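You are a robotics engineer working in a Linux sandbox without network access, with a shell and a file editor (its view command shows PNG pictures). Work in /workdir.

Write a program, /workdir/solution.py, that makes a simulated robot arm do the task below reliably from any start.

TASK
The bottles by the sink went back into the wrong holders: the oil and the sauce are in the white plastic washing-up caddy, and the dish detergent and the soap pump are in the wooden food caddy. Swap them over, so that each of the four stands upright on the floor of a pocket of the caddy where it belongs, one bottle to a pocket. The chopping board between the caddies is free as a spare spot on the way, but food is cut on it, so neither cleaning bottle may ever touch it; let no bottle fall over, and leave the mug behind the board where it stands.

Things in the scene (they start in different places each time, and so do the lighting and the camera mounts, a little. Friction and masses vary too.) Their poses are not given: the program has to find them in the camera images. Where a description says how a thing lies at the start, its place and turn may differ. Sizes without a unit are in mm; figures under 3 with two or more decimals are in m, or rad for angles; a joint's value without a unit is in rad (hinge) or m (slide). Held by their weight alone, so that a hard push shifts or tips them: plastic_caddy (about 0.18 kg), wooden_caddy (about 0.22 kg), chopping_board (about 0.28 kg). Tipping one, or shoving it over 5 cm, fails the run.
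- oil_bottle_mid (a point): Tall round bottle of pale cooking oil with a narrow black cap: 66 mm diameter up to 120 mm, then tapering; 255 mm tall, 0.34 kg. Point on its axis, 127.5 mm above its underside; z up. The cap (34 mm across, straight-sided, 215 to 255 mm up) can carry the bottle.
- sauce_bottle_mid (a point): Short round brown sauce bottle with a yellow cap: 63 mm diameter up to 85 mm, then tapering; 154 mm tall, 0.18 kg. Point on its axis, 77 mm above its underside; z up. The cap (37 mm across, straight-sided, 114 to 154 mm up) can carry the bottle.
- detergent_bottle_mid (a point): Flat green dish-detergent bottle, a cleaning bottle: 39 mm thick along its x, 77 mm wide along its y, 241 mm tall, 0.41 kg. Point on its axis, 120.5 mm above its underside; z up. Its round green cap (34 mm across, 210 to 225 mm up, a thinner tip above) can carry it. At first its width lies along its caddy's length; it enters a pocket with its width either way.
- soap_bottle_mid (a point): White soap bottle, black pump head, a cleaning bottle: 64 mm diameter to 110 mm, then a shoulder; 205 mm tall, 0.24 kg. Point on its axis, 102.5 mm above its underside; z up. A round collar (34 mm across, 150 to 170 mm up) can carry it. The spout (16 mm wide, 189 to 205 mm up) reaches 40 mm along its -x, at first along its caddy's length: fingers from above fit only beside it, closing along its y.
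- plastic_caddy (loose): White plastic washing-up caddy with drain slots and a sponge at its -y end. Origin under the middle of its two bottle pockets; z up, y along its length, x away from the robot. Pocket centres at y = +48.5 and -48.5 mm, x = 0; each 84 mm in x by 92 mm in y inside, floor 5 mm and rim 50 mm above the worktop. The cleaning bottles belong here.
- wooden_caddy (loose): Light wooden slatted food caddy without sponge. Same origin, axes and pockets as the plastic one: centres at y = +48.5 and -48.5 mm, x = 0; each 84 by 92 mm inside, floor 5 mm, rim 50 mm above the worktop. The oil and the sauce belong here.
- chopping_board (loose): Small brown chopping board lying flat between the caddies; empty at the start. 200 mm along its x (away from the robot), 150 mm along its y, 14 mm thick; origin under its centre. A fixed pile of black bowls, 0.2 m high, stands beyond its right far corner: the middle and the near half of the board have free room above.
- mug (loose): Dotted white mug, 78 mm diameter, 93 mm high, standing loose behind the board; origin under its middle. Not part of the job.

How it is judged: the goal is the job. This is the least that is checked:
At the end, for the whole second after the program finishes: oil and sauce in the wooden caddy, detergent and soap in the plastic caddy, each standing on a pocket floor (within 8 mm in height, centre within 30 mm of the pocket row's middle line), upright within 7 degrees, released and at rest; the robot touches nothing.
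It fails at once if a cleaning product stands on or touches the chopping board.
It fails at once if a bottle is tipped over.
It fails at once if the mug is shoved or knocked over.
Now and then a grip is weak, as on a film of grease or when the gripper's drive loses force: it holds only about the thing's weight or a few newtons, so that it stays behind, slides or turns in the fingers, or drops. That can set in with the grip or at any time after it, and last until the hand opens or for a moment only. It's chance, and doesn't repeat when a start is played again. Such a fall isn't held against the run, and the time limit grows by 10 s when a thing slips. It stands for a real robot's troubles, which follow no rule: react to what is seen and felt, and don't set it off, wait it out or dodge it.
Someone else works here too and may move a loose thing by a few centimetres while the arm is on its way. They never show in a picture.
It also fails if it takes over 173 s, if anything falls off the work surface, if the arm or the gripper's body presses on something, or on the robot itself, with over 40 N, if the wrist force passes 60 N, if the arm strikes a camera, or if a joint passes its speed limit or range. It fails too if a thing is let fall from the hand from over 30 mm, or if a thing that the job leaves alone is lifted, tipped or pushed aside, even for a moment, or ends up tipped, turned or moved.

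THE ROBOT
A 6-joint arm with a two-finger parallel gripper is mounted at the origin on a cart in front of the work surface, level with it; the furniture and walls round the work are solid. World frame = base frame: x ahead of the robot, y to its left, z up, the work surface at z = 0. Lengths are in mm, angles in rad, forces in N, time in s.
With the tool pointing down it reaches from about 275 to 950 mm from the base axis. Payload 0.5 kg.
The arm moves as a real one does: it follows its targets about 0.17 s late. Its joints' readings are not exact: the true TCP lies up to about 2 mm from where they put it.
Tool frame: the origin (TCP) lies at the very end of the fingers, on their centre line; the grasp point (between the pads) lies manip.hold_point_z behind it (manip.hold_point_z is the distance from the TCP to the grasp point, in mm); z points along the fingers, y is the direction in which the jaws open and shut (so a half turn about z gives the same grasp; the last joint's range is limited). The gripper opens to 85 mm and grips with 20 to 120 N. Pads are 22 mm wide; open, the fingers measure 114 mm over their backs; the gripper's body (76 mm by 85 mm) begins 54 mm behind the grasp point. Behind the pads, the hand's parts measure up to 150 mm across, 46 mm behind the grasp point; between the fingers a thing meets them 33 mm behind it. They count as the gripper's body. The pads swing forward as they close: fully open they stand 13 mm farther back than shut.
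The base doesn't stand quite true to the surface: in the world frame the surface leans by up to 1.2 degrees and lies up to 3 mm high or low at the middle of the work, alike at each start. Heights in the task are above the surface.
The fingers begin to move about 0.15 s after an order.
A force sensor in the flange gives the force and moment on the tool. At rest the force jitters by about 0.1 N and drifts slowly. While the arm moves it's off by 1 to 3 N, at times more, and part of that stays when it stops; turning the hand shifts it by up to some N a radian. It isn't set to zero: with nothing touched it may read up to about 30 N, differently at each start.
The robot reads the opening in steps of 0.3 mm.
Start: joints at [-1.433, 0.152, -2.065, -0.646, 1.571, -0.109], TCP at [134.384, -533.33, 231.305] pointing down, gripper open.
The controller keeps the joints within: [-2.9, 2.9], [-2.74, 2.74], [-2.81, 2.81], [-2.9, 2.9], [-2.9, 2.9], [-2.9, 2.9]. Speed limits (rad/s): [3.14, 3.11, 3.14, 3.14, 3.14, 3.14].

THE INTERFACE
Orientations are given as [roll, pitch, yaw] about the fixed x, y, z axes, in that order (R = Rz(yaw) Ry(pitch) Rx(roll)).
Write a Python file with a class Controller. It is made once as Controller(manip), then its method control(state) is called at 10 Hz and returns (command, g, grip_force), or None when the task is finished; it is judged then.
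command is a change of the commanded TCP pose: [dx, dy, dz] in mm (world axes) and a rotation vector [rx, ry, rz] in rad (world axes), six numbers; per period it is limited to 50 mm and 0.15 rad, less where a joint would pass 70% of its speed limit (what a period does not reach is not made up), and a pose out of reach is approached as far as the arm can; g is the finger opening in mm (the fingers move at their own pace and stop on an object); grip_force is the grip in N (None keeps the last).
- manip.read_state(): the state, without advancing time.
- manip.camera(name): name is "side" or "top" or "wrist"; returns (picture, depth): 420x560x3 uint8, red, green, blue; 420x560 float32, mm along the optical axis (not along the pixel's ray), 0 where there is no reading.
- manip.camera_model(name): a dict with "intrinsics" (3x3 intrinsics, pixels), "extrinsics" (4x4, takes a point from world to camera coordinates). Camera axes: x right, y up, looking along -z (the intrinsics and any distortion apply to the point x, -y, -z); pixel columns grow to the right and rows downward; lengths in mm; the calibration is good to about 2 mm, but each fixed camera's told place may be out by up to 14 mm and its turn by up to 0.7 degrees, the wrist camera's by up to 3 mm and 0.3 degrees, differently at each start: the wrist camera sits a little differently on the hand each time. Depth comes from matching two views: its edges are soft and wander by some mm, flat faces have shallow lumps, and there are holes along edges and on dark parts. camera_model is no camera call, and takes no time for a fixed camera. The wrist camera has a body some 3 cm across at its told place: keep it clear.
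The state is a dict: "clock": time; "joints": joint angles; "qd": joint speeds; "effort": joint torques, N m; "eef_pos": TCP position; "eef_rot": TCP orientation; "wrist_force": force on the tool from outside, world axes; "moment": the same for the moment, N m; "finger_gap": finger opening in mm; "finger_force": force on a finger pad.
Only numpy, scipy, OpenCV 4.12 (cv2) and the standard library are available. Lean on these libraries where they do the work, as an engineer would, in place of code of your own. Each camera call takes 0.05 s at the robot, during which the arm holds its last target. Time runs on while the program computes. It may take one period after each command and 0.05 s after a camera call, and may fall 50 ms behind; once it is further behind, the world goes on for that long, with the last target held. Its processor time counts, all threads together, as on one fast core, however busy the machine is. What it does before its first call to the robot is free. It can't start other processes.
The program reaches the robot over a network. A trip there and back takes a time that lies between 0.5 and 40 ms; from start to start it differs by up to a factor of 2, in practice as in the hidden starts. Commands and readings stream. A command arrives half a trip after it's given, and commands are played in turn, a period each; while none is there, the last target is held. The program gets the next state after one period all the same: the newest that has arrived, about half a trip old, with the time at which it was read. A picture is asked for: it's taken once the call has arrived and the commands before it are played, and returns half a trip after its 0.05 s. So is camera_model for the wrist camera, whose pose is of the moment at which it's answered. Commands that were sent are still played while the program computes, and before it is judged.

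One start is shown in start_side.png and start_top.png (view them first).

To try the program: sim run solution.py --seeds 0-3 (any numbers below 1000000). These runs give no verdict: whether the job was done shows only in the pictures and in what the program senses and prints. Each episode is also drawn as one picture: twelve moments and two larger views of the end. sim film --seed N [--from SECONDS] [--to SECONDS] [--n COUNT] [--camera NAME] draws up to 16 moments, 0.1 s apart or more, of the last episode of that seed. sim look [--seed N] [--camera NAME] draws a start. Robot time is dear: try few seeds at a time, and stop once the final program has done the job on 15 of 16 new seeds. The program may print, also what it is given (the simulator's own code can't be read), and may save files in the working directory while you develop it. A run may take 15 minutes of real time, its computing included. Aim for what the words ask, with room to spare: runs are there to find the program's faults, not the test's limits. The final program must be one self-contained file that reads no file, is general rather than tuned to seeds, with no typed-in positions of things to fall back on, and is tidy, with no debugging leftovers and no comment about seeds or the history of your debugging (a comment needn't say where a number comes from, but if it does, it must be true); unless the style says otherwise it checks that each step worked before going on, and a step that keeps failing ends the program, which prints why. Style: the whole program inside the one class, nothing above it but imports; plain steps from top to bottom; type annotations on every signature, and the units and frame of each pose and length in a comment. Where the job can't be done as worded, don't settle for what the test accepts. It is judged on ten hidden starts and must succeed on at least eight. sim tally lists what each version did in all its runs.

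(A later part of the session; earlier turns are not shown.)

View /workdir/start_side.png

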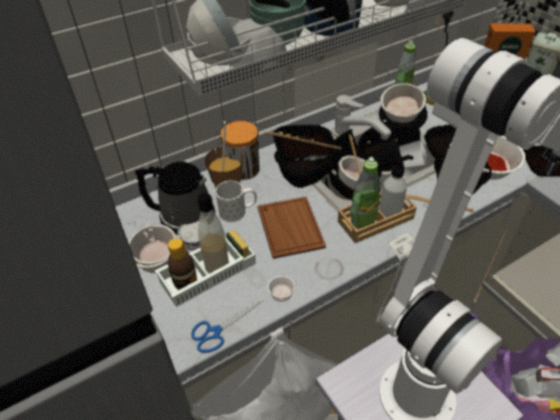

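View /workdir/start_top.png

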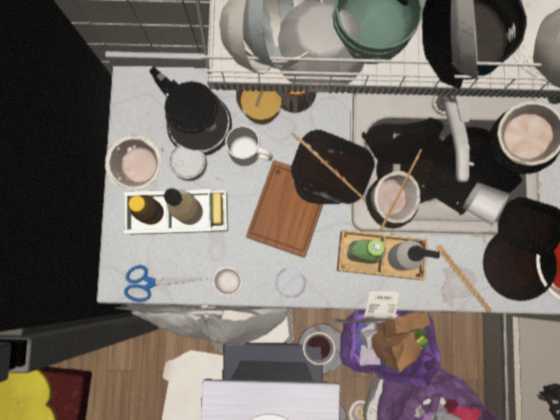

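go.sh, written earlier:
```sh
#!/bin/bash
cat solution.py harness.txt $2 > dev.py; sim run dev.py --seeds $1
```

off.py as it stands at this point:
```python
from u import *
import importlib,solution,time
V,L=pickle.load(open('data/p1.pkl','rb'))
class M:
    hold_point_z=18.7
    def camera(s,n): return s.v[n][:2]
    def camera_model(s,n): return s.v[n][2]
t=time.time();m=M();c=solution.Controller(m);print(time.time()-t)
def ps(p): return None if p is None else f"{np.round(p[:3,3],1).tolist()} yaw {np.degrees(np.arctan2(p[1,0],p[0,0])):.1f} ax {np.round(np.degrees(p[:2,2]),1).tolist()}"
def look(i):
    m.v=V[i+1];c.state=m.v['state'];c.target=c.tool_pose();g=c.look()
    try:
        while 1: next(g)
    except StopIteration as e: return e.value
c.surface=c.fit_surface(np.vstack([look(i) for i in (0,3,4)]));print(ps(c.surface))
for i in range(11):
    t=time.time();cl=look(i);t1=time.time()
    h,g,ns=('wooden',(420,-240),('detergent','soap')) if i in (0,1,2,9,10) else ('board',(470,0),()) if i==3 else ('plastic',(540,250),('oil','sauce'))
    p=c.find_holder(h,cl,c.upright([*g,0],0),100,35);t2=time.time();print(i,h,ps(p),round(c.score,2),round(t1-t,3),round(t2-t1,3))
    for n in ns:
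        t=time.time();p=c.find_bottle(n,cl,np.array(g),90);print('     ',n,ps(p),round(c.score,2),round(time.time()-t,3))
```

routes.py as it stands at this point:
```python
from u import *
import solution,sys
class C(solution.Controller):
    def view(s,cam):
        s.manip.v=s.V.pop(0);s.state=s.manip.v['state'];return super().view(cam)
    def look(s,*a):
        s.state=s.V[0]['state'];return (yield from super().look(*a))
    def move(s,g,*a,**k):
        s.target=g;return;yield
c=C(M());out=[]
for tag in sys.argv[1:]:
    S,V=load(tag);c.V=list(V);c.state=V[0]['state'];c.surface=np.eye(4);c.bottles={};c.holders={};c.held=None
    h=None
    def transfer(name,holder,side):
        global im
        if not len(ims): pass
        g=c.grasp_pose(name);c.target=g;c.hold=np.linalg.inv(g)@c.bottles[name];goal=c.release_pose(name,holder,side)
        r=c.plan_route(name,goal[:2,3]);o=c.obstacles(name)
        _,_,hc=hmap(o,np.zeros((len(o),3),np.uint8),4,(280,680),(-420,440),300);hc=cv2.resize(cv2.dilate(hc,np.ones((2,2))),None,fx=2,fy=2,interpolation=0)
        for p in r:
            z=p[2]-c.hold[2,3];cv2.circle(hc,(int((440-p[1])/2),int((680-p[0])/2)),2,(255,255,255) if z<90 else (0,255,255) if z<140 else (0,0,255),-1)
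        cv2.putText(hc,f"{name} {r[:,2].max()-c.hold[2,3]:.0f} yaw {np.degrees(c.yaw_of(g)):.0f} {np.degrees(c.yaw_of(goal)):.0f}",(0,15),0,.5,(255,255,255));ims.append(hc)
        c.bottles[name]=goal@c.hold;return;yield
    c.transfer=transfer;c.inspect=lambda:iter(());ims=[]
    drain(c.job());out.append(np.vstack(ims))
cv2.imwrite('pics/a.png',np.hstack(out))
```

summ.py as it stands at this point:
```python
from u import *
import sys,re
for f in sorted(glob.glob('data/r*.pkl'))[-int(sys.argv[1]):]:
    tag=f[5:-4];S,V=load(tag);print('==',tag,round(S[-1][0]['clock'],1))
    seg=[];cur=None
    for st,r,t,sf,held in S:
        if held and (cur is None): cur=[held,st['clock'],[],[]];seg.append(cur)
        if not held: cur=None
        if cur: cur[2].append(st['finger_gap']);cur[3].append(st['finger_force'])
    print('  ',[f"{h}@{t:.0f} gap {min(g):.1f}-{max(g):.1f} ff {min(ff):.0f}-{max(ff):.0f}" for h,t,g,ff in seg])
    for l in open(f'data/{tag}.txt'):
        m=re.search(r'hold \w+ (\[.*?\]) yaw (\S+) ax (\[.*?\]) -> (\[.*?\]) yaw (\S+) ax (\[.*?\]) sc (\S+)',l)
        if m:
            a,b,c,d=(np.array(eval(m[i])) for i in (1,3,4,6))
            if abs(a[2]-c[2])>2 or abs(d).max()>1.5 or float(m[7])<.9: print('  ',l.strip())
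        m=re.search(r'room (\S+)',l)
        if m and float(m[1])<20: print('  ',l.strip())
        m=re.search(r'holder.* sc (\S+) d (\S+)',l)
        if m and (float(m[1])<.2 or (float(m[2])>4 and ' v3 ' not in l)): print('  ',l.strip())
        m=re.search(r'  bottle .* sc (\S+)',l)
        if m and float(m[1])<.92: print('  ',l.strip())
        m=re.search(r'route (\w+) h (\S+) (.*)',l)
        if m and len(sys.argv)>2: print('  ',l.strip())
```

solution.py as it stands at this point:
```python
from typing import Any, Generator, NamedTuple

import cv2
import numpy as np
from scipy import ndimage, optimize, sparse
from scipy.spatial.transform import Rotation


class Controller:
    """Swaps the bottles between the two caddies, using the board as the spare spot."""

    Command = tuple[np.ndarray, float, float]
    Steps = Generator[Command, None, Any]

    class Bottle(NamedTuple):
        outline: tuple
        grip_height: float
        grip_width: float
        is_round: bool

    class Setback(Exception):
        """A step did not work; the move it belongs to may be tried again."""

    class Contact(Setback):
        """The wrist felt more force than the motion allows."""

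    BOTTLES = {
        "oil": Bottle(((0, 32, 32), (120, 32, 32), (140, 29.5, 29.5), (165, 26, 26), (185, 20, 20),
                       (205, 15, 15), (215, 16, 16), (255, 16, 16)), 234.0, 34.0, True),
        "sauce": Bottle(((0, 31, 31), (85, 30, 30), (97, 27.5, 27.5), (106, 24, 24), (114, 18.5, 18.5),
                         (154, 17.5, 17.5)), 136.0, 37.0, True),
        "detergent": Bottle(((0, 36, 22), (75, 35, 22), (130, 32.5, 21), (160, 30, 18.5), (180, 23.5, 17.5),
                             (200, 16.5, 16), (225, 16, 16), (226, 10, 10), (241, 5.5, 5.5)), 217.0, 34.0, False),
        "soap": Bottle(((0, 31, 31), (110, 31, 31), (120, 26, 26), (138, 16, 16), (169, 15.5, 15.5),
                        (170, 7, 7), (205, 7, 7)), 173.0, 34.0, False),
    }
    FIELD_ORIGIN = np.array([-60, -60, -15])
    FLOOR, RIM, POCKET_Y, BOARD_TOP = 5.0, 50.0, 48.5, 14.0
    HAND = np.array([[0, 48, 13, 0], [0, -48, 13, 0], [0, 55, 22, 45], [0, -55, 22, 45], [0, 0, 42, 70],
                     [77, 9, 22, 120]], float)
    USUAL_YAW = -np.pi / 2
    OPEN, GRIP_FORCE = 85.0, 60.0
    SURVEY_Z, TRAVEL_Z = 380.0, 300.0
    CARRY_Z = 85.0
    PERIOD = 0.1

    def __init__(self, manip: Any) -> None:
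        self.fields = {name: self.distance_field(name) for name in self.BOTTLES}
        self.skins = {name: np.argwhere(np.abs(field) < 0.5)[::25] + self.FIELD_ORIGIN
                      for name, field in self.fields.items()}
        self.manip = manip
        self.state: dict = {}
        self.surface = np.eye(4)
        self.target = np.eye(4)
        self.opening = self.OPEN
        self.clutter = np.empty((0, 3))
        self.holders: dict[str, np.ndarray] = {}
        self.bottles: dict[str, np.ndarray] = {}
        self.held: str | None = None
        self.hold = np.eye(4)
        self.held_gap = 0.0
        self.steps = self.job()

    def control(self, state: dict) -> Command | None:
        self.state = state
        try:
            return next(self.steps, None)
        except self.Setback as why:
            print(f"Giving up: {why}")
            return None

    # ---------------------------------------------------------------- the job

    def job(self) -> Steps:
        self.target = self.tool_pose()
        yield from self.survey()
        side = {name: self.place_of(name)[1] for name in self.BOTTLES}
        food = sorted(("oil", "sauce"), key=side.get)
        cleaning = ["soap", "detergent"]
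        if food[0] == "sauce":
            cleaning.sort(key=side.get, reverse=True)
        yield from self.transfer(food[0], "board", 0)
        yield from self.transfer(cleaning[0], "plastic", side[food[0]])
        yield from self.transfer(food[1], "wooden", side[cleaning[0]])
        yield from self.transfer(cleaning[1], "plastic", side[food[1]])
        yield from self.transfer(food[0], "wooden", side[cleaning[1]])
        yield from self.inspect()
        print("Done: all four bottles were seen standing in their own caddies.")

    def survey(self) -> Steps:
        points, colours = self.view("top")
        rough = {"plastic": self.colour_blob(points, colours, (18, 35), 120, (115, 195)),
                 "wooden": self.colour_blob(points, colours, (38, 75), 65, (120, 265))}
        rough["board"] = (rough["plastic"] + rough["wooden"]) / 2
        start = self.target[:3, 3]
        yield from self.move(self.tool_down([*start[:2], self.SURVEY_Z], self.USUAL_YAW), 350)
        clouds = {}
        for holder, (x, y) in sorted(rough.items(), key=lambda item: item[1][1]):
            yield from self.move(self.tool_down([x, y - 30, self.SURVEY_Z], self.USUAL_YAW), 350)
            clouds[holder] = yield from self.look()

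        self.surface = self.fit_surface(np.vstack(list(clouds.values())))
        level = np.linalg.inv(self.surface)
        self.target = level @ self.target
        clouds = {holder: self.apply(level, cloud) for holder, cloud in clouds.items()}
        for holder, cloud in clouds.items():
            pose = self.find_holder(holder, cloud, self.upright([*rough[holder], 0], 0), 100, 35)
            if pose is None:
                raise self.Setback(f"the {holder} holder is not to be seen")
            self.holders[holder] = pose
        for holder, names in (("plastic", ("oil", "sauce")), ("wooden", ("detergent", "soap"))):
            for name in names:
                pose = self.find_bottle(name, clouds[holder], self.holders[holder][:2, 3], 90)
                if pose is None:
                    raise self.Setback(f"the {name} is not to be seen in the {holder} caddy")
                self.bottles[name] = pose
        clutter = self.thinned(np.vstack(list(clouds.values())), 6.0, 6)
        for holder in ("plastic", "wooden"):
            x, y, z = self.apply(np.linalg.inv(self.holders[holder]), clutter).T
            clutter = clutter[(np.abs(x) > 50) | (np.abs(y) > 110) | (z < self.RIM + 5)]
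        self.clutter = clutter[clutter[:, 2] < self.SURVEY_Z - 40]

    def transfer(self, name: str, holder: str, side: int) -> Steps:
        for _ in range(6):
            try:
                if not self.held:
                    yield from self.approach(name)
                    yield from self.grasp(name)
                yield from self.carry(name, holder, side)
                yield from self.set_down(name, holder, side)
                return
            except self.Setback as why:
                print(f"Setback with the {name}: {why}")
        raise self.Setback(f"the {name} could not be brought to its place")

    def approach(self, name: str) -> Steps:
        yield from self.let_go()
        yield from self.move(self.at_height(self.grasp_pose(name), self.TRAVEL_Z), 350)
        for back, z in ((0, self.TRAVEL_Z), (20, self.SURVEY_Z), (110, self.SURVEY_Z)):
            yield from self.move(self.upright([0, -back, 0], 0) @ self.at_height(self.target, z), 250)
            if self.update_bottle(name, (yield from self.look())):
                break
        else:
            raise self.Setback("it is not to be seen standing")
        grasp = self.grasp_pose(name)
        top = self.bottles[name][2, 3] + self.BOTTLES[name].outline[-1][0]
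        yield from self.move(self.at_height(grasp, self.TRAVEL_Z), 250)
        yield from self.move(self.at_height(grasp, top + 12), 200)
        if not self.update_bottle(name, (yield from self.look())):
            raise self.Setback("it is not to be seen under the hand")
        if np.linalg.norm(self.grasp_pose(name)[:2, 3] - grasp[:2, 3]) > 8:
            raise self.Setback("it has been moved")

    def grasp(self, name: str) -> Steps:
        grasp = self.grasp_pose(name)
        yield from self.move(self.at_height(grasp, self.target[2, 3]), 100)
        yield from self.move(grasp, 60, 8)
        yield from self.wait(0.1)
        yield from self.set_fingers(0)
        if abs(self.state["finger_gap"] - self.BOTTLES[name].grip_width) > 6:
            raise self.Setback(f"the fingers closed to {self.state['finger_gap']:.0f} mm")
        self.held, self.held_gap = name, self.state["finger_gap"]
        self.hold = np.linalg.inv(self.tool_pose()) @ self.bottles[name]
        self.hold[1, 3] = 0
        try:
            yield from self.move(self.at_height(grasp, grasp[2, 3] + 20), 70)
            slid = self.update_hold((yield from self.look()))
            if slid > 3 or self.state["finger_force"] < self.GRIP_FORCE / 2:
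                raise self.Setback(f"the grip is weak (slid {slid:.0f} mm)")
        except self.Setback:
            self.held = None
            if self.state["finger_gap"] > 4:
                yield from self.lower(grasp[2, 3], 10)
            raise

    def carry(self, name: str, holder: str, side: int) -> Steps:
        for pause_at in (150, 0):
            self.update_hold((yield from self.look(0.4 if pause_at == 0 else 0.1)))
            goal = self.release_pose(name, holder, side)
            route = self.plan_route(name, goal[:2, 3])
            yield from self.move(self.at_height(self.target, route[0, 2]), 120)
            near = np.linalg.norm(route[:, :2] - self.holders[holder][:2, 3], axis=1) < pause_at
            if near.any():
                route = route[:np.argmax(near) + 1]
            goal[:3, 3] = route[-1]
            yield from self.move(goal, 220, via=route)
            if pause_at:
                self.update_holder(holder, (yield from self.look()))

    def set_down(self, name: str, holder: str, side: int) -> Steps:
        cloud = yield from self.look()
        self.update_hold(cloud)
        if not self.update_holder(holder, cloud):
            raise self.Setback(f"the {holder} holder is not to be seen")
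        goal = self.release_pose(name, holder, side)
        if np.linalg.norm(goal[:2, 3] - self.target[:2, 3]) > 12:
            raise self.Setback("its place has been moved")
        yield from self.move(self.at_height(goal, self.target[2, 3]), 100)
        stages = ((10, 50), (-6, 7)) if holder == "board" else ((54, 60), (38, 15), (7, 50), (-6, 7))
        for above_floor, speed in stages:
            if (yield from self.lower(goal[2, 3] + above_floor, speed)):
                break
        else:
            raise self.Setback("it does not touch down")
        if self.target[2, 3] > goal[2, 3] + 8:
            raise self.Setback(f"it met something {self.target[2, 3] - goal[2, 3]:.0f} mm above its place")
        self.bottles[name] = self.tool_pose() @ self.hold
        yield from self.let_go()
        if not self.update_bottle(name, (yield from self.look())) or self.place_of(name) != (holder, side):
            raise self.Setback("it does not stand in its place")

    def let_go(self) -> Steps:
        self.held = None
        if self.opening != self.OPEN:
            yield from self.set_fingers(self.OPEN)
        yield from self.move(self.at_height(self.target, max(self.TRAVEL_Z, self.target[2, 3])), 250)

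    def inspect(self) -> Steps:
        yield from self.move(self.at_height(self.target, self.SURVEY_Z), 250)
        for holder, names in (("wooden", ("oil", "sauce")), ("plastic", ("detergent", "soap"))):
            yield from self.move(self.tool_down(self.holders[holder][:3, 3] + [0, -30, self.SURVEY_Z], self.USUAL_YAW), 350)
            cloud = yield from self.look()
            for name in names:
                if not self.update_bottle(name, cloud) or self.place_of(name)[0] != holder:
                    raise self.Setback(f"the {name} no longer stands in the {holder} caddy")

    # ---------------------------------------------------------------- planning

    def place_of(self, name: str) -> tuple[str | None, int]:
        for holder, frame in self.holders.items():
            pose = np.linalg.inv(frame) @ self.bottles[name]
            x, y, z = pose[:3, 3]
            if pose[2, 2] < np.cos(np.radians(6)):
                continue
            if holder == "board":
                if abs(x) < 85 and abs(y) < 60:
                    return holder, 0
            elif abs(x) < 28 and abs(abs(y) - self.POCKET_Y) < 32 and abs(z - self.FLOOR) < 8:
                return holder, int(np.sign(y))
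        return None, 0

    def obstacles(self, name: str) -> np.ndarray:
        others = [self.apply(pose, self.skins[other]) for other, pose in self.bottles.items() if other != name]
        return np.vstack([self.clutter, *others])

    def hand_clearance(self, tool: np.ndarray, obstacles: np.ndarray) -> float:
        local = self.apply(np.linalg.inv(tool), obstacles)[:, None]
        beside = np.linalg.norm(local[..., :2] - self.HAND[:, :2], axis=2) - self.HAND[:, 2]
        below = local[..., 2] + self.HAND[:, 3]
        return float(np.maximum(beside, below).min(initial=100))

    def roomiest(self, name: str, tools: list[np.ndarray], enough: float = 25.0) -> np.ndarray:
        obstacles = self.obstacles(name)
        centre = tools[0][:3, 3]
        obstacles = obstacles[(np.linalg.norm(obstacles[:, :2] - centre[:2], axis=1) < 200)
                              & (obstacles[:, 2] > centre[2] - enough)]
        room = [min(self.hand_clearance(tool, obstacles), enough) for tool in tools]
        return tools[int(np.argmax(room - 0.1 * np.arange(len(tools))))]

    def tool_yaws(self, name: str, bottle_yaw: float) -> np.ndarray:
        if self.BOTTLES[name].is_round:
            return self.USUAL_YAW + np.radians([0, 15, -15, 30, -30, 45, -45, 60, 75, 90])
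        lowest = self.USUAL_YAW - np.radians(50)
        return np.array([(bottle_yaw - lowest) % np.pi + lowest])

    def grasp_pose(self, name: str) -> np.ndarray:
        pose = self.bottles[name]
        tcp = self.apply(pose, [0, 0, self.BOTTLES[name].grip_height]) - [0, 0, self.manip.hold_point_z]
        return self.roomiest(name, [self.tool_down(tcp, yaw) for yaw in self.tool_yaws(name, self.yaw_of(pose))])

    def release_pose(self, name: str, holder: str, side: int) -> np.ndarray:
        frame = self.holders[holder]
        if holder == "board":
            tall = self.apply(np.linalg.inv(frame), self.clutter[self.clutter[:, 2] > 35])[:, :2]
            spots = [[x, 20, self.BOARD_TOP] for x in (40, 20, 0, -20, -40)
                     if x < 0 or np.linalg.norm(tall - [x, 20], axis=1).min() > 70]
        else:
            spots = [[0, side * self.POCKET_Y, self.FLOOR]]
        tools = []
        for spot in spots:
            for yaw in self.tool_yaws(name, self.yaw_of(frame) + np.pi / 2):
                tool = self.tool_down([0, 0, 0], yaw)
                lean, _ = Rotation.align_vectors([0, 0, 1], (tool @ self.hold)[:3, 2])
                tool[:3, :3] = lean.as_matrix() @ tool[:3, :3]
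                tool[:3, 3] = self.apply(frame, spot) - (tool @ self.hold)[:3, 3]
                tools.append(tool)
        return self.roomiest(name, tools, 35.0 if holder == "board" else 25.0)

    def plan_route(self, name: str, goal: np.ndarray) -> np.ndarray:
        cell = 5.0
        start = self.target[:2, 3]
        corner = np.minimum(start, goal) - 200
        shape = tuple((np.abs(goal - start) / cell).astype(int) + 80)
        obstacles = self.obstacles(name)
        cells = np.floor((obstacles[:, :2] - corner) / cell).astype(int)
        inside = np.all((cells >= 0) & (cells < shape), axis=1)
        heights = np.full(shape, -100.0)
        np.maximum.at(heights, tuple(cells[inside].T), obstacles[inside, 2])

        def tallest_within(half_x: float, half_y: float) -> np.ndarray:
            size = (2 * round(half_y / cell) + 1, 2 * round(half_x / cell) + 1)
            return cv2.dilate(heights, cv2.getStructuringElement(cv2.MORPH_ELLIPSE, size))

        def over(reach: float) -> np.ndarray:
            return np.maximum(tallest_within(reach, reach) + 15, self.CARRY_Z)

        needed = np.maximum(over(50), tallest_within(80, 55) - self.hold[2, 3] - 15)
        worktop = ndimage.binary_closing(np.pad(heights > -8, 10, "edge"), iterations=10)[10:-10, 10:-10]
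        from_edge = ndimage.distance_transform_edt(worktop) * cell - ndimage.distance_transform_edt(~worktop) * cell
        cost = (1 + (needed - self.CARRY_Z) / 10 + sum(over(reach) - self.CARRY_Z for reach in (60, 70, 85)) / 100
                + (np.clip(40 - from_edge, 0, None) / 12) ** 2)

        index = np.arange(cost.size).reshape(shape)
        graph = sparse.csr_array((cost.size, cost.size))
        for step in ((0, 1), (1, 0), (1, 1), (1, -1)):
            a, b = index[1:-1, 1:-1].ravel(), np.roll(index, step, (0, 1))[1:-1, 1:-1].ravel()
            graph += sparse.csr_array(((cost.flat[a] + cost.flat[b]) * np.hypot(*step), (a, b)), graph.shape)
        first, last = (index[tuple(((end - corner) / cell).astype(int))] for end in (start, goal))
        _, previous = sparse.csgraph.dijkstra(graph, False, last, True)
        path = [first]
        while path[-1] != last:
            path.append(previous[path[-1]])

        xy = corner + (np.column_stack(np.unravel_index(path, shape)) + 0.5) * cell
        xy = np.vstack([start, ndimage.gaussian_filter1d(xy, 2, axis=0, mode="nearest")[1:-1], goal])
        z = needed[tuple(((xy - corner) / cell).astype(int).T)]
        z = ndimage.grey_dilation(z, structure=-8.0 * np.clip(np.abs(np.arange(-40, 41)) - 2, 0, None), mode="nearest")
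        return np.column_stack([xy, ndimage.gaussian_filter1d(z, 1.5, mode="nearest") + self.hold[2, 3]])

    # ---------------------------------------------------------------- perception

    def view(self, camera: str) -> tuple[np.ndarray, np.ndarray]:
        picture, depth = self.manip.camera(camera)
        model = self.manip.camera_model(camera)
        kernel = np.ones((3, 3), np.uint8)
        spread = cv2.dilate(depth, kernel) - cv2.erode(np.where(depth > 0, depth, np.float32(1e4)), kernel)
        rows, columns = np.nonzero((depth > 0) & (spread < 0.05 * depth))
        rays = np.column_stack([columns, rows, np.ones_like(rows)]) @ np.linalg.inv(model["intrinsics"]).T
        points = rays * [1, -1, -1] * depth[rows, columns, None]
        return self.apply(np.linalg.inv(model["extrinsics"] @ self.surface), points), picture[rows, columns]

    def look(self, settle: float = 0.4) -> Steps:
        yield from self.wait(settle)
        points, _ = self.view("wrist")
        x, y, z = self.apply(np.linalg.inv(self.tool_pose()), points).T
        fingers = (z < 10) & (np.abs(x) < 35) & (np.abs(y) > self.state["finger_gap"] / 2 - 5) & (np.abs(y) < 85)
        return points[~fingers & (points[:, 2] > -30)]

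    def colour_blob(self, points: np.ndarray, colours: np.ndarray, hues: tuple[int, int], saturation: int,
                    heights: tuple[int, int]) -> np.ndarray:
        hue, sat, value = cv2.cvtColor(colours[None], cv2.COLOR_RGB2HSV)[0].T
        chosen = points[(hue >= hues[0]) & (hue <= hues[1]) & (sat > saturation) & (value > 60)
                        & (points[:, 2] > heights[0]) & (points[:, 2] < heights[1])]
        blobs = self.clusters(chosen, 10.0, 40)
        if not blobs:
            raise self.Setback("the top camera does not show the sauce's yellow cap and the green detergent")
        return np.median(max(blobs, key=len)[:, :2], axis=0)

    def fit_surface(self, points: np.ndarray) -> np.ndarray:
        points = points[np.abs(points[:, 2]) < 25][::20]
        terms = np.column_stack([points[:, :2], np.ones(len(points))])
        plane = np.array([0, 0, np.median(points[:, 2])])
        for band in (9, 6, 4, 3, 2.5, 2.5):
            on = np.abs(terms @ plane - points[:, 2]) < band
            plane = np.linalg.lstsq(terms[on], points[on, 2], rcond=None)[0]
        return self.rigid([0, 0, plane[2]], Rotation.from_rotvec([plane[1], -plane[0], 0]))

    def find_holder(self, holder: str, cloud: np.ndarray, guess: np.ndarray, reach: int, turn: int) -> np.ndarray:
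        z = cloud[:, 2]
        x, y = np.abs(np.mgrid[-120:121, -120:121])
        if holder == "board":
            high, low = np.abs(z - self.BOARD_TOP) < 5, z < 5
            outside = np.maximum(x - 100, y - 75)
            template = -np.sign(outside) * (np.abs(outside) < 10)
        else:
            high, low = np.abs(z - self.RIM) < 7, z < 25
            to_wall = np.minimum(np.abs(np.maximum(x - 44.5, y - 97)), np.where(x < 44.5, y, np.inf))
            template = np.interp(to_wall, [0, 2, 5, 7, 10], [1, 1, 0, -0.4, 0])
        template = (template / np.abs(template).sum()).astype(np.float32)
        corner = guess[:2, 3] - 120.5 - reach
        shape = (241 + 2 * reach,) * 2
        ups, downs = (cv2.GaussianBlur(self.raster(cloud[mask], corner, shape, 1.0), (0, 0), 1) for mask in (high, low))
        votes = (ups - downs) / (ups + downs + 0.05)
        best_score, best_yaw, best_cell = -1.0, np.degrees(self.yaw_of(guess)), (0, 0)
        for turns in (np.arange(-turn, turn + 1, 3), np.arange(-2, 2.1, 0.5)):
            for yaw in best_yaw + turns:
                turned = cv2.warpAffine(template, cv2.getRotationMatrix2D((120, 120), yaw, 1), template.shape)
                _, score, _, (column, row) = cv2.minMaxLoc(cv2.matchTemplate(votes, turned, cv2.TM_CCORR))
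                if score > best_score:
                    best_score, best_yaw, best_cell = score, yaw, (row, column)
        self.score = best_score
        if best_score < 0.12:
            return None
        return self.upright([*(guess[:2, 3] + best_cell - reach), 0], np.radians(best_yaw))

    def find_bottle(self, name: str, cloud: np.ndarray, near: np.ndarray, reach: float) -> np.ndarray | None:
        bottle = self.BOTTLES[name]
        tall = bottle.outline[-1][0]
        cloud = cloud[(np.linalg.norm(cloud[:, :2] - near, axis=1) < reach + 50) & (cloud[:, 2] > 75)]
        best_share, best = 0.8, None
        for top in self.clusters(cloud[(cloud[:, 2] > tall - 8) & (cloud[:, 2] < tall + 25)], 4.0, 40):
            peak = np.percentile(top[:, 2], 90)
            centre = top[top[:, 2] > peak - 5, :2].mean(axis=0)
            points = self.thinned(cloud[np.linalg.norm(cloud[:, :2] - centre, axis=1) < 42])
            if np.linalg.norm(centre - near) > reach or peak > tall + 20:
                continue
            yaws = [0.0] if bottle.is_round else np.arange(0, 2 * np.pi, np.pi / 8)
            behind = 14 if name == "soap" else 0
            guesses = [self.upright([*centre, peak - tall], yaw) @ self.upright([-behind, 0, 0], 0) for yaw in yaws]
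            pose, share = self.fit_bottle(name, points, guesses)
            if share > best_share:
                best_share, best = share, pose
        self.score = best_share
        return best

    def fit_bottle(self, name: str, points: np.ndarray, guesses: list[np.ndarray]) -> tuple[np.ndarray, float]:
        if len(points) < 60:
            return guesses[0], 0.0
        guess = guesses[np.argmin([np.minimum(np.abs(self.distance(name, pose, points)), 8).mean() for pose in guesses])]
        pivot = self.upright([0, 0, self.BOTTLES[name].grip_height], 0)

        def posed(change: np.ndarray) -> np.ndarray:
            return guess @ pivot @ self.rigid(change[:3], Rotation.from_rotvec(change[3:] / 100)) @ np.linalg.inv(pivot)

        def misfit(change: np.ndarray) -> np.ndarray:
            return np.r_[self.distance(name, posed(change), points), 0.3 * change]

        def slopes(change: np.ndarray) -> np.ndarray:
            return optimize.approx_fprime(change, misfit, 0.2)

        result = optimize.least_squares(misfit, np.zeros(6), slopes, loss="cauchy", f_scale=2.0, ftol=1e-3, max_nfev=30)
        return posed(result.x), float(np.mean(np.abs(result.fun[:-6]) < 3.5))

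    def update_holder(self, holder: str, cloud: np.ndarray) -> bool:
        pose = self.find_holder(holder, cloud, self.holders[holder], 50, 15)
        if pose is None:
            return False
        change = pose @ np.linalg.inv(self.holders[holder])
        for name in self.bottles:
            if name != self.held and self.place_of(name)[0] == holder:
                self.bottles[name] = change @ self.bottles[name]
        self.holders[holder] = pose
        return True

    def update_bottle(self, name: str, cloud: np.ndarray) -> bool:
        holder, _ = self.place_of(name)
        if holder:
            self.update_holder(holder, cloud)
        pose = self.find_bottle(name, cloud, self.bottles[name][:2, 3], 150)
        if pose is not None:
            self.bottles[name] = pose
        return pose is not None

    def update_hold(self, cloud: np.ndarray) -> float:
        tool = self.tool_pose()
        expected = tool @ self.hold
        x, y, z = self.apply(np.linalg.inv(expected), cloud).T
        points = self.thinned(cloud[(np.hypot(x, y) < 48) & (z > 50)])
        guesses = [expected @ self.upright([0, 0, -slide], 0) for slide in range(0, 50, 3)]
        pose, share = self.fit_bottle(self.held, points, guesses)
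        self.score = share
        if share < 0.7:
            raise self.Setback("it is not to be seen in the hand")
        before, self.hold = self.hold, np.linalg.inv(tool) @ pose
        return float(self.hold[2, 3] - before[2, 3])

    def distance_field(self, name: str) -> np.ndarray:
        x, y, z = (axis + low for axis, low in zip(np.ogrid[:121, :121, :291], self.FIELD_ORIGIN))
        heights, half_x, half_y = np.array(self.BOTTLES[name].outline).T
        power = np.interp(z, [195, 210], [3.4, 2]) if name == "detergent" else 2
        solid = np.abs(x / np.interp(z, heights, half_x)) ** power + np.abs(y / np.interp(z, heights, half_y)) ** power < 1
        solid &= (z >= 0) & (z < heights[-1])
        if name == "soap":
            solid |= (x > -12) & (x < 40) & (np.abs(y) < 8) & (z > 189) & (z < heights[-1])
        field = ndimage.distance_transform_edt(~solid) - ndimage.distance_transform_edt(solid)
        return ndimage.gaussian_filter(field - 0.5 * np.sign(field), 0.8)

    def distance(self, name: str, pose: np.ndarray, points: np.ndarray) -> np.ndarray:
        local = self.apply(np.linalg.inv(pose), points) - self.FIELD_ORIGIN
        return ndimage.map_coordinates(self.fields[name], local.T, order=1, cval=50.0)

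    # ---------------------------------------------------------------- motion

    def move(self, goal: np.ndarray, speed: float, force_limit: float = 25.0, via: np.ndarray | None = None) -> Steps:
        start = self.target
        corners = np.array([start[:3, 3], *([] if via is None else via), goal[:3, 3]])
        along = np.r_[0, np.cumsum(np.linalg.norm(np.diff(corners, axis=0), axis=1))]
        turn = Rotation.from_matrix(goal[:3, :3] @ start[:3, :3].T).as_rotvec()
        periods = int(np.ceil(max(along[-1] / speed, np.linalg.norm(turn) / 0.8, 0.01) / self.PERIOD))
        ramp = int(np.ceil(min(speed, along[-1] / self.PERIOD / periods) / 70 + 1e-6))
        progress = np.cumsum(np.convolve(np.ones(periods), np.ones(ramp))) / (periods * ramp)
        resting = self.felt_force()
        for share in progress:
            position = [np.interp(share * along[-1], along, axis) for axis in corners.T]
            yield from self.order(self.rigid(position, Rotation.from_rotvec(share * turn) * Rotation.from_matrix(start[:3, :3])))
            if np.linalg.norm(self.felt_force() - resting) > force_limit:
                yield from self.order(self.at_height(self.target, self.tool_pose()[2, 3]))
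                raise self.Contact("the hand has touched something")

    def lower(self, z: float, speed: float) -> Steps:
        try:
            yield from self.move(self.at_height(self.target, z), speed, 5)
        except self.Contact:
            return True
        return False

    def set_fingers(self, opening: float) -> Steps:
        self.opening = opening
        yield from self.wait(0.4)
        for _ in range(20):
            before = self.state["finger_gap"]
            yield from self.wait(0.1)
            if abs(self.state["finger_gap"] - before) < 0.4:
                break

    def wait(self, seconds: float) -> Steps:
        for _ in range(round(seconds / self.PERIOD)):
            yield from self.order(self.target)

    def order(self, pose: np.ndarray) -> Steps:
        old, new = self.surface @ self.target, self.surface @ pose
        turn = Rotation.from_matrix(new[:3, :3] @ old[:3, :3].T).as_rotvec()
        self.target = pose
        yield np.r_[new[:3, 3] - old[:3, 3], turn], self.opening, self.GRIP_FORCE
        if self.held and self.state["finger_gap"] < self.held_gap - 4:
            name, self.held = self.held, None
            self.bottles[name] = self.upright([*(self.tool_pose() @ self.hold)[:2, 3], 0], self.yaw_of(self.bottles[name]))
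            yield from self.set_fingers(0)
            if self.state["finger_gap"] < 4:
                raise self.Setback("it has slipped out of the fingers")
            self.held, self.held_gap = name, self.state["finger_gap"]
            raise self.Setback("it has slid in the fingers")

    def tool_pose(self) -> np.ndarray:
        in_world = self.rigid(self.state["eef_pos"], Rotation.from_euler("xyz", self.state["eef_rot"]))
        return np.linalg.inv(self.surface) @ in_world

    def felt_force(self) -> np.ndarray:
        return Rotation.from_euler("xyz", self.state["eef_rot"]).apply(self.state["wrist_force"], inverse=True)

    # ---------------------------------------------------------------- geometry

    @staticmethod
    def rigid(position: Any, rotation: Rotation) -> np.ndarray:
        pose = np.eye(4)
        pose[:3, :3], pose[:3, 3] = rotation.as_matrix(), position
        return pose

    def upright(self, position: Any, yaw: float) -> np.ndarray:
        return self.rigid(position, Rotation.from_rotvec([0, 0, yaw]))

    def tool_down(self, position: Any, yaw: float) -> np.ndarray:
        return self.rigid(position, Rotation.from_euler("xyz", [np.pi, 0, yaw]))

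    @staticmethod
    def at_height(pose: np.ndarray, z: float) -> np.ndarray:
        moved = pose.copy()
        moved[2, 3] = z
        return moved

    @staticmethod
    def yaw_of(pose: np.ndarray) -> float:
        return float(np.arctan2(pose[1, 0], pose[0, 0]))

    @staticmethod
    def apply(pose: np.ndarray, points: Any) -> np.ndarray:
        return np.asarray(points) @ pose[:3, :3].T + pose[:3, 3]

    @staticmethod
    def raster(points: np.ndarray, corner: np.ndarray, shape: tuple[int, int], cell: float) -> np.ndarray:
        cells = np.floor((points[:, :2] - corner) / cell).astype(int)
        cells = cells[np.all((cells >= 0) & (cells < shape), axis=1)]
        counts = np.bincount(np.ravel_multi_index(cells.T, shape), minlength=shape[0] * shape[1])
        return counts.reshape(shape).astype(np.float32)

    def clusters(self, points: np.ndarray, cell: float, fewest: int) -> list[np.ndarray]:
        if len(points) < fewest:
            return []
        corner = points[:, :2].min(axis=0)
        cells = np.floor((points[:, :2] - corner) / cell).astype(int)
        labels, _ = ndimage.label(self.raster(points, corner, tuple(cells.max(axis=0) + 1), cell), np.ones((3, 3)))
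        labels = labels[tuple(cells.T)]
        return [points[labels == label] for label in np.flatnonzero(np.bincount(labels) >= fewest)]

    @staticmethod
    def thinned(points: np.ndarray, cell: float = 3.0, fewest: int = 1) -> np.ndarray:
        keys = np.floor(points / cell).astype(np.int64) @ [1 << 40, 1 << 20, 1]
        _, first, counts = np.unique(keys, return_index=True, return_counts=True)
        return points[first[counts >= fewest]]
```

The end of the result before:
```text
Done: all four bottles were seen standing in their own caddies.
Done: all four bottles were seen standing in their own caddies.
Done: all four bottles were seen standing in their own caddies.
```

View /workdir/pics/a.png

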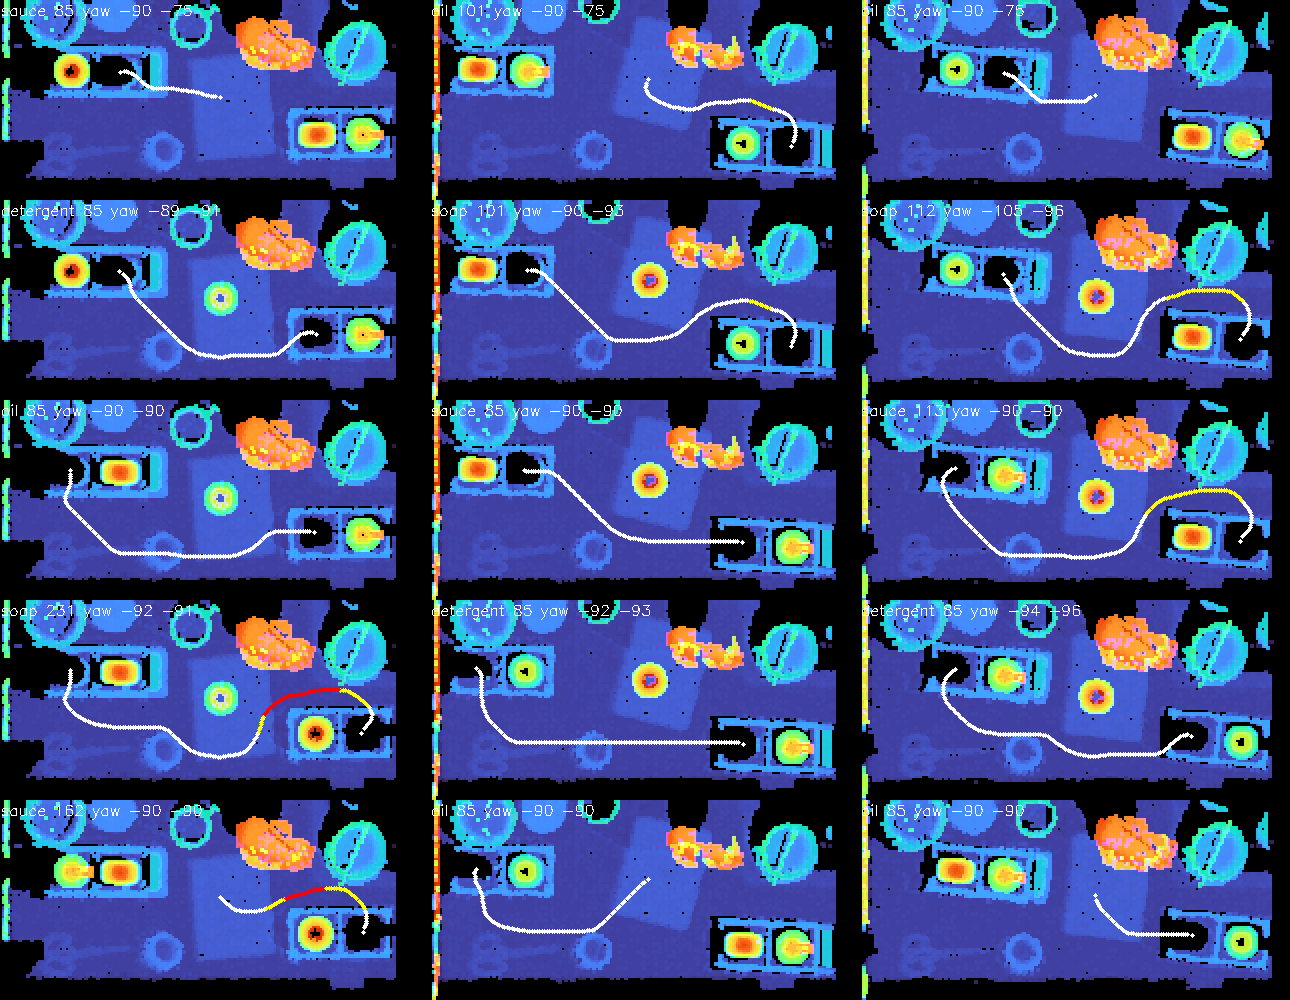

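```bash
cd /workdir; python3 - <<'E'
s=open('solution.py').read()
def rep(a,b):
    global s
    assert s.count(a)==1,a
    s=s.replace(a,b)
rep("optimize, sparse","optimize, sparse, spatial")
rep("        self.target = np.eye(4)\n","        self.target = np.eye(4)\n        self.top_correction = np.eye(4)\n")
rep('''        rough["board"] = (rough["plastic"] + rough["wooden"]) / 2
''','''        rough["board"] = (rough["plastic"] + rough["wooden"]) / 2
''')
rep("for holder, (x, y) in sorted(","for holder, (x, y, _) in sorted(")
rep("self.upright([*rough[holder], 0], 0)","self.upright([*rough[holder][:2], 0], 0)")
rep("key=len)[:, :2], axis=0)","key=len), axis=0)")
rep('''        clutter = self.thinned(np.vstack''','''        top_level = np.linalg.inv(self.fit_surface(points))
        shift = self.bottles["sauce"][:2, 3] - self.apply(top_level, rough["plastic"])[:2]
        self.top_correction = self.upright([*shift, 0], 0) @ top_level @ self.surface
        clutter = self.thinned(np.vstack''')
rep('''        obstacles = self.obstacles(name)
        cells = np.floor((obstacles''','''        obstacles = self.obstacles(name)
        obstacles = np.vstack([obstacles, self.unknown_obstacles(obstacles)])
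        cells = np.floor((obstacles''')
rep('''    def colour_blob(''','''    def unknown_obstacles(self, known: np.ndarray) -> np.ndarray:
        points = self.apply(self.top_correction, self.view("top")[0])
        points = points[(points[:, 2] > self.CARRY_Z) & (points[:, 2] < self.TRAVEL_Z - 20)
                        & (np.linalg.norm(points[:, :2] - self.target[:2, 3], axis=1) > 90)]
        points = self.thinned(points, 10.0, 5)
        return points[spatial.KDTree(known[known[:, 2] > self.RIM]).query(points)[0] > 15]

    def colour_blob(''')
open('solution.py','w').write(s)
E
python3 - <<'E'
exec(open('/workdir/routes.py').read().split("c=C(M())")[0])
c=C(M());S,V=load('r217870737');c.V=list(V);c.state=V[0]['state'];drain(c.survey());print(ps(c.top_correction))
P,_=pickle.load(open('data/p1.pkl','rb'));out=[]
for k,v in enumerate([v for v in P if 'top' in v]):
    c.V=[dict(rgb=v['top'][0],dep=v['top'][1],mod=v['top'][2],state=v['state'])];c.state=v['state'];c.target=c.tool_pose()
    if k==5: c.bottles['detergent']=c.upright([30,0,0],0)@c.bottles['detergent']
    o=c.obstacles(None);n=c.unknown_obstacles(o)
    _,_,hc=hmap(o,np.zeros((len(o),3),np.uint8),4,(280,760),(-520,440),300);hc=cv2.resize(cv2.dilate(hc,np.ones((2,2))),None,fx=3,fy=3,interpolation=0)
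    for p in n: cv2.circle(hc,(int((440-p[1])*.75),int((760-p[0])*.75)),2,(255,255,255),-1)
    out.append(hc)
cv2.imwrite('pics/a.png',np.vstack([np.hstack(out[i:i+2]) for i in (0,2,4)]))
E
```

View /workdir/pics/a.png

```text
[-6.1, 5.8, -8.9] yaw 0.0 ax [-0.2, -0.2]
```

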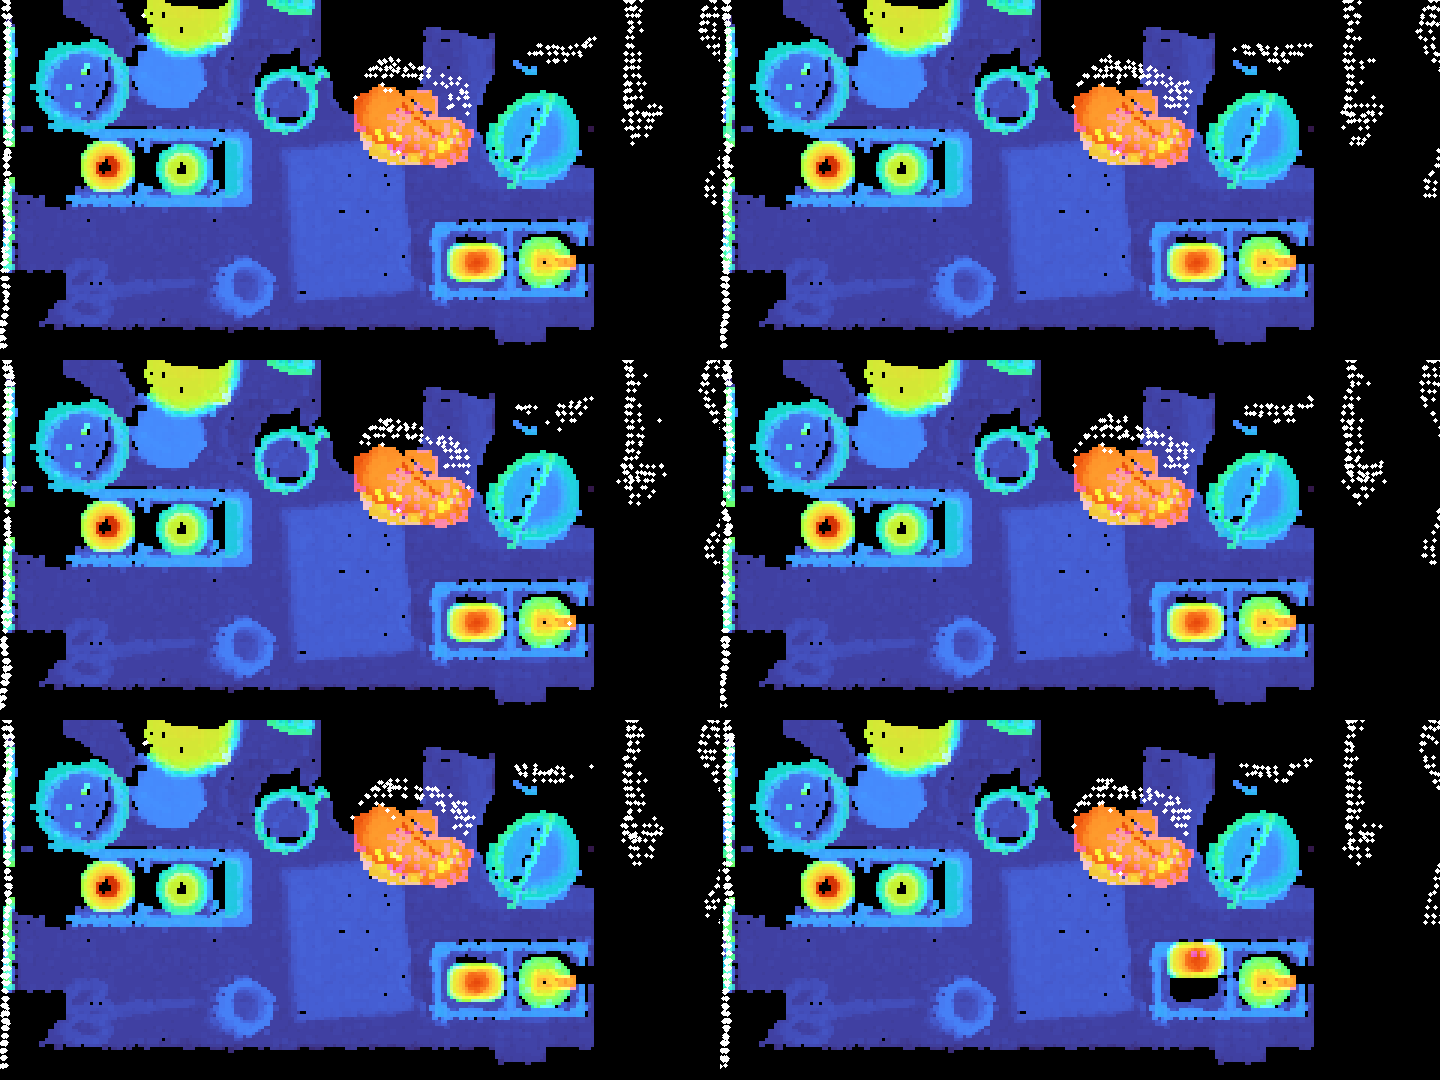

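```bash
cd /workdir; python3 - <<'E'
s=open('solution.py').read()
def rep(a,b):
    global s
    assert s.count(a)==1,a
    s=s.replace(a,b)
rep('''            self.update_hold((yield from self.look(0.4 if pause_at == 0 else 0.1)))
''','''            cloud = yield from self.look()
            self.update_hold(cloud)
            if np.linalg.norm(self.target[:2, 3] - self.holders[holder][:2, 3]) < 155:
                self.update_holder(holder, cloud)
''')
rep('''            if pause_at:
                self.update_holder(holder, (yield from self.look()))
''','')
rep('''    def look(self, settle: float = 0.4) -> Steps:
        yield from self.wait(settle)''','''    def look(self) -> Steps:
        yield from self.wait(0.4)''')
open('solution.py','w').write(s)
s=open('harness.txt').read()
s+='''    def unknown_obstacles(s,k):
        r=super().unknown_obstacles(k); q=r[(r[:,0]<530)&(abs(r[:,1])<390)]
        if len(q): s.note(f"  UNKNOWN {len(q)} {np.median(q,0).round()}")
        return r
'''
open('harness.txt','w').write(s)
s=open('summ.py').read()
s+='''        if 'UNKNOWN' in l: print('  ',l.strip())
'''
s=s.replace("glob.glob('data/r*.pkl'))[","glob.glob('data/r*.pkl'),key=lambda f:f[:15])[")
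open('summ.py','w').write(s)
E
time ./go.sh 5-8; python3 summ.py 4
```

```text
seed 5: ran (34.64 s, 1.56 s of it while the program computed)
  peaks (forces smoothed over 0.04 s; joint_speed as a share of its limit): {'wrist_N': 1.17, 'joint_speed': 0.22}
  printed:
    LOG /workdir/data/r218507737887
    Setback with the sauce: it has been moved
    Setback with the sauce: it has been moved
    Setback with the sauce: it has been moved
    Setback with the sauce: it has been moved
    Setback with the sauce: it has been moved
    Setback with the sauce: it has been moved
    Giving up: the sauce could not be brought to its place
seed 6: ran (34.81 s, 1.49 s of it while the program computed)
  peaks (forces smoothed over 0.04 s; joint_speed as a share of its limit): {'wrist_N': 1.15, 'joint_speed': 0.22}
  printed:
    LOG /workdir/data/r218507736929
    Setback with the sauce: it has been moved
    Setback with the sauce: it has been moved
    Setback with the sauce: it has been moved
    Setback with the sauce: it has been moved
    Setback with the sauce: it has been moved
    Setback with the sauce: it has been moved
    Giving up: the sauce could not be brought to its place
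seed 7: ran (34.74 s, 1.35 s of it while the program computed)
  peaks (forces smoothed over 0.04 s; joint_speed as a share of its limit): {'wrist_N': 1.16, 'joint_speed': 0.23}
  printed:
    LOG /workdir/data/r218507736874
    Setback with the sauce: it has been moved
    Setback with the sauce: it has been moved
    Setback with the sauce: it has been moved
    Setback with the sauce: it has been moved
    Setback with the sauce: it has been moved
    Setback with the sauce: it has been moved
    Giving up: the sauce could not be brought to its place
seed 8: stopped at 78.88 s: the program stopped with an error, or used up its computing time (78.88 s, 2.62 s of it while the program computed)
  peaks (forces smoothed over 0.04 s; joint_speed as a share of its limit): {'wrist_N': 9.7, 'joint_speed': 0.23}
  printed:
    Traceback (most recent call last):
      File "/workdir/dev.py", line 631, in control
        while s.nv<len(s.views): _pk.dump(('v',s.views[s.nv]),s.pk); s.views[s.nv]=None; s.nv+=1
                                 ~~~~~~~~^^^^^^^^^^^^^^^^^^^^^^^^^^
    OSError: [Errno 27] File too large
    LOG /workdir/data/r218507740304
seed 5 drawn, picture: /workdir/pics/film_23_5.png
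seed 6 drawn, picture: /workdir/pics/film_23_6.png
seed 7 drawn, picture: /workdir/pics/film_23_7.png
seed 8 drawn, picture: /workdir/pics/film_23_8.png
4 run
== r218507736874 33.2
   []
   11.0 v5     tool [408.8, -191.3, 165.5] yaw -90.0 ax [-0.0, -0.0] room -24
   12.1 v5     tool [408.8, -191.3, 165.5] yaw -90.0 ax [-0.0, -0.0] room -24
   15.4 v7     tool [408.2, -191.0, 167.0] yaw -90.0 ax [-0.0, -0.0] room -23
   16.6 v7     tool [408.2, -191.0, 167.0] yaw -90.0 ax [-0.0, -0.0] room -23
   19.9 v9     tool [408.9, -191.3, 166.0] yaw -90.0 ax [-0.0, -0.0] room -23
   21.0 v9     tool [408.9, -191.3, 166.0] yaw -90.0 ax [-0.0, -0.0] room -23
   24.3 v11     tool [408.6, -191.3, 165.1] yaw -90.0 ax [-0.0, -0.0] room -24
   25.5 v11     tool [408.6, -191.3, 165.1] yaw -90.0 ax [-0.0, -0.0] room -24
   28.8 v13     tool [408.9, -191.4, 165.0] yaw -90.0 ax [-0.0, -0.0] room -24
   29.9 v13     tool [408.9, -191.4, 165.0] yaw -90.0 ax [-0.0, -0.0] room -24
   33.2 v15     tool [408.9, -191.6, 165.0] yaw -90.0 ax [-0.0, -0.0] room -24
== r218507736929 33.2
   []
   10.7 v5     tool [413.5, -202.9, 168.2] yaw -90.0 ax [-0.0, -0.0] room -22
   11.8 v5     tool [413.5, -202.9, 168.2] yaw -90.0 ax [-0.0, -0.0] room -22
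   15.2 v7     tool [414.3, -203.5, 166.2] yaw -90.0 ax [-0.0, -0.0] room -24
   16.4 v7     tool [414.3, -203.5, 166.2] yaw -90.0 ax [-0.0, -0.0] room -24
   19.7 v9     tool [413.9, -203.6, 166.5] yaw -90.0 ax [-0.0, -0.0] room -23
   20.9 v9     tool [413.9, -203.6, 166.5] yaw -90.0 ax [-0.0, -0.0] room -23
   24.2 v11     tool [413.9, -203.5, 166.3] yaw -90.0 ax [-0.0, -0.0] room -24
   25.4 v11     tool [413.9, -203.5, 166.3] yaw -90.0 ax [-0.0, -0.0] room -24
   28.7 v13     tool [413.6, -202.0, 169.4] yaw -90.0 ax [-0.0, -0.0] room -21
   29.9 v13     tool [413.6, -202.0, 169.4] yaw -90.0 ax [-0.0, -0.0] room -21
   33.2 v15     tool [413.8, -202.4, 169.0] yaw -90.0 ax [-0.0, -0.0] room -21
== r218507737887 33.1
   []
   10.8 v5     tool [445.3, -200.7, 168.3] yaw -90.0 ax [-0.0, -0.0] room -22
   11.9 v5     tool [445.3, -200.7, 168.3] yaw -90.0 ax [-0.0, -0.0] room -22
   15.2 v7     tool [445.0, -201.7, 166.5] yaw -90.0 ax [-0.0, -0.0] room -24
   16.4 v7     tool [445.0, -201.7, 166.5] yaw -90.0 ax [-0.0, -0.0] room -24
   19.7 v9     tool [445.3, -200.3, 170.2] yaw -90.0 ax [-0.0, -0.0] room -20
   20.8 v9     tool [445.3, -200.3, 170.2] yaw -90.0 ax [-0.0, -0.0] room -20
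   24.1 v11     tool [445.5, -201.6, 167.4] yaw -90.0 ax [-0.0, -0.0] room -23
   25.3 v11     tool [445.5, -201.6, 167.4] yaw -90.0 ax [-0.0, -0.0] room -23
   28.6 v13     tool [444.7, -200.6, 168.8] yaw -90.0 ax [-0.0, -0.0] room -21
   29.8 v13     tool [444.7, -200.6, 168.8] yaw -90.0 ax [-0.0, -0.0] room -21
   33.1 v15     tool [445.5, -201.8, 166.5] yaw -90.0 ax [-0.0, -0.0] room -24

real	1m53.662s
user	0m0.031s
sys	0m0.012s
Traceback (most recent call last):
  File "/workdir/summ.py", line 4, in <module>
    tag=f[5:-4];S,V=load(tag);print('==',tag,round(S[-1][0]['clock'],1))
                    ~~~~^^^^^
  File "/workdir/u.py", line 23, in load
    try: r=pickle.load(h)
           ~~~~~~~~~~~^^^
_pickle.UnpicklingError: pickle data was truncated
```

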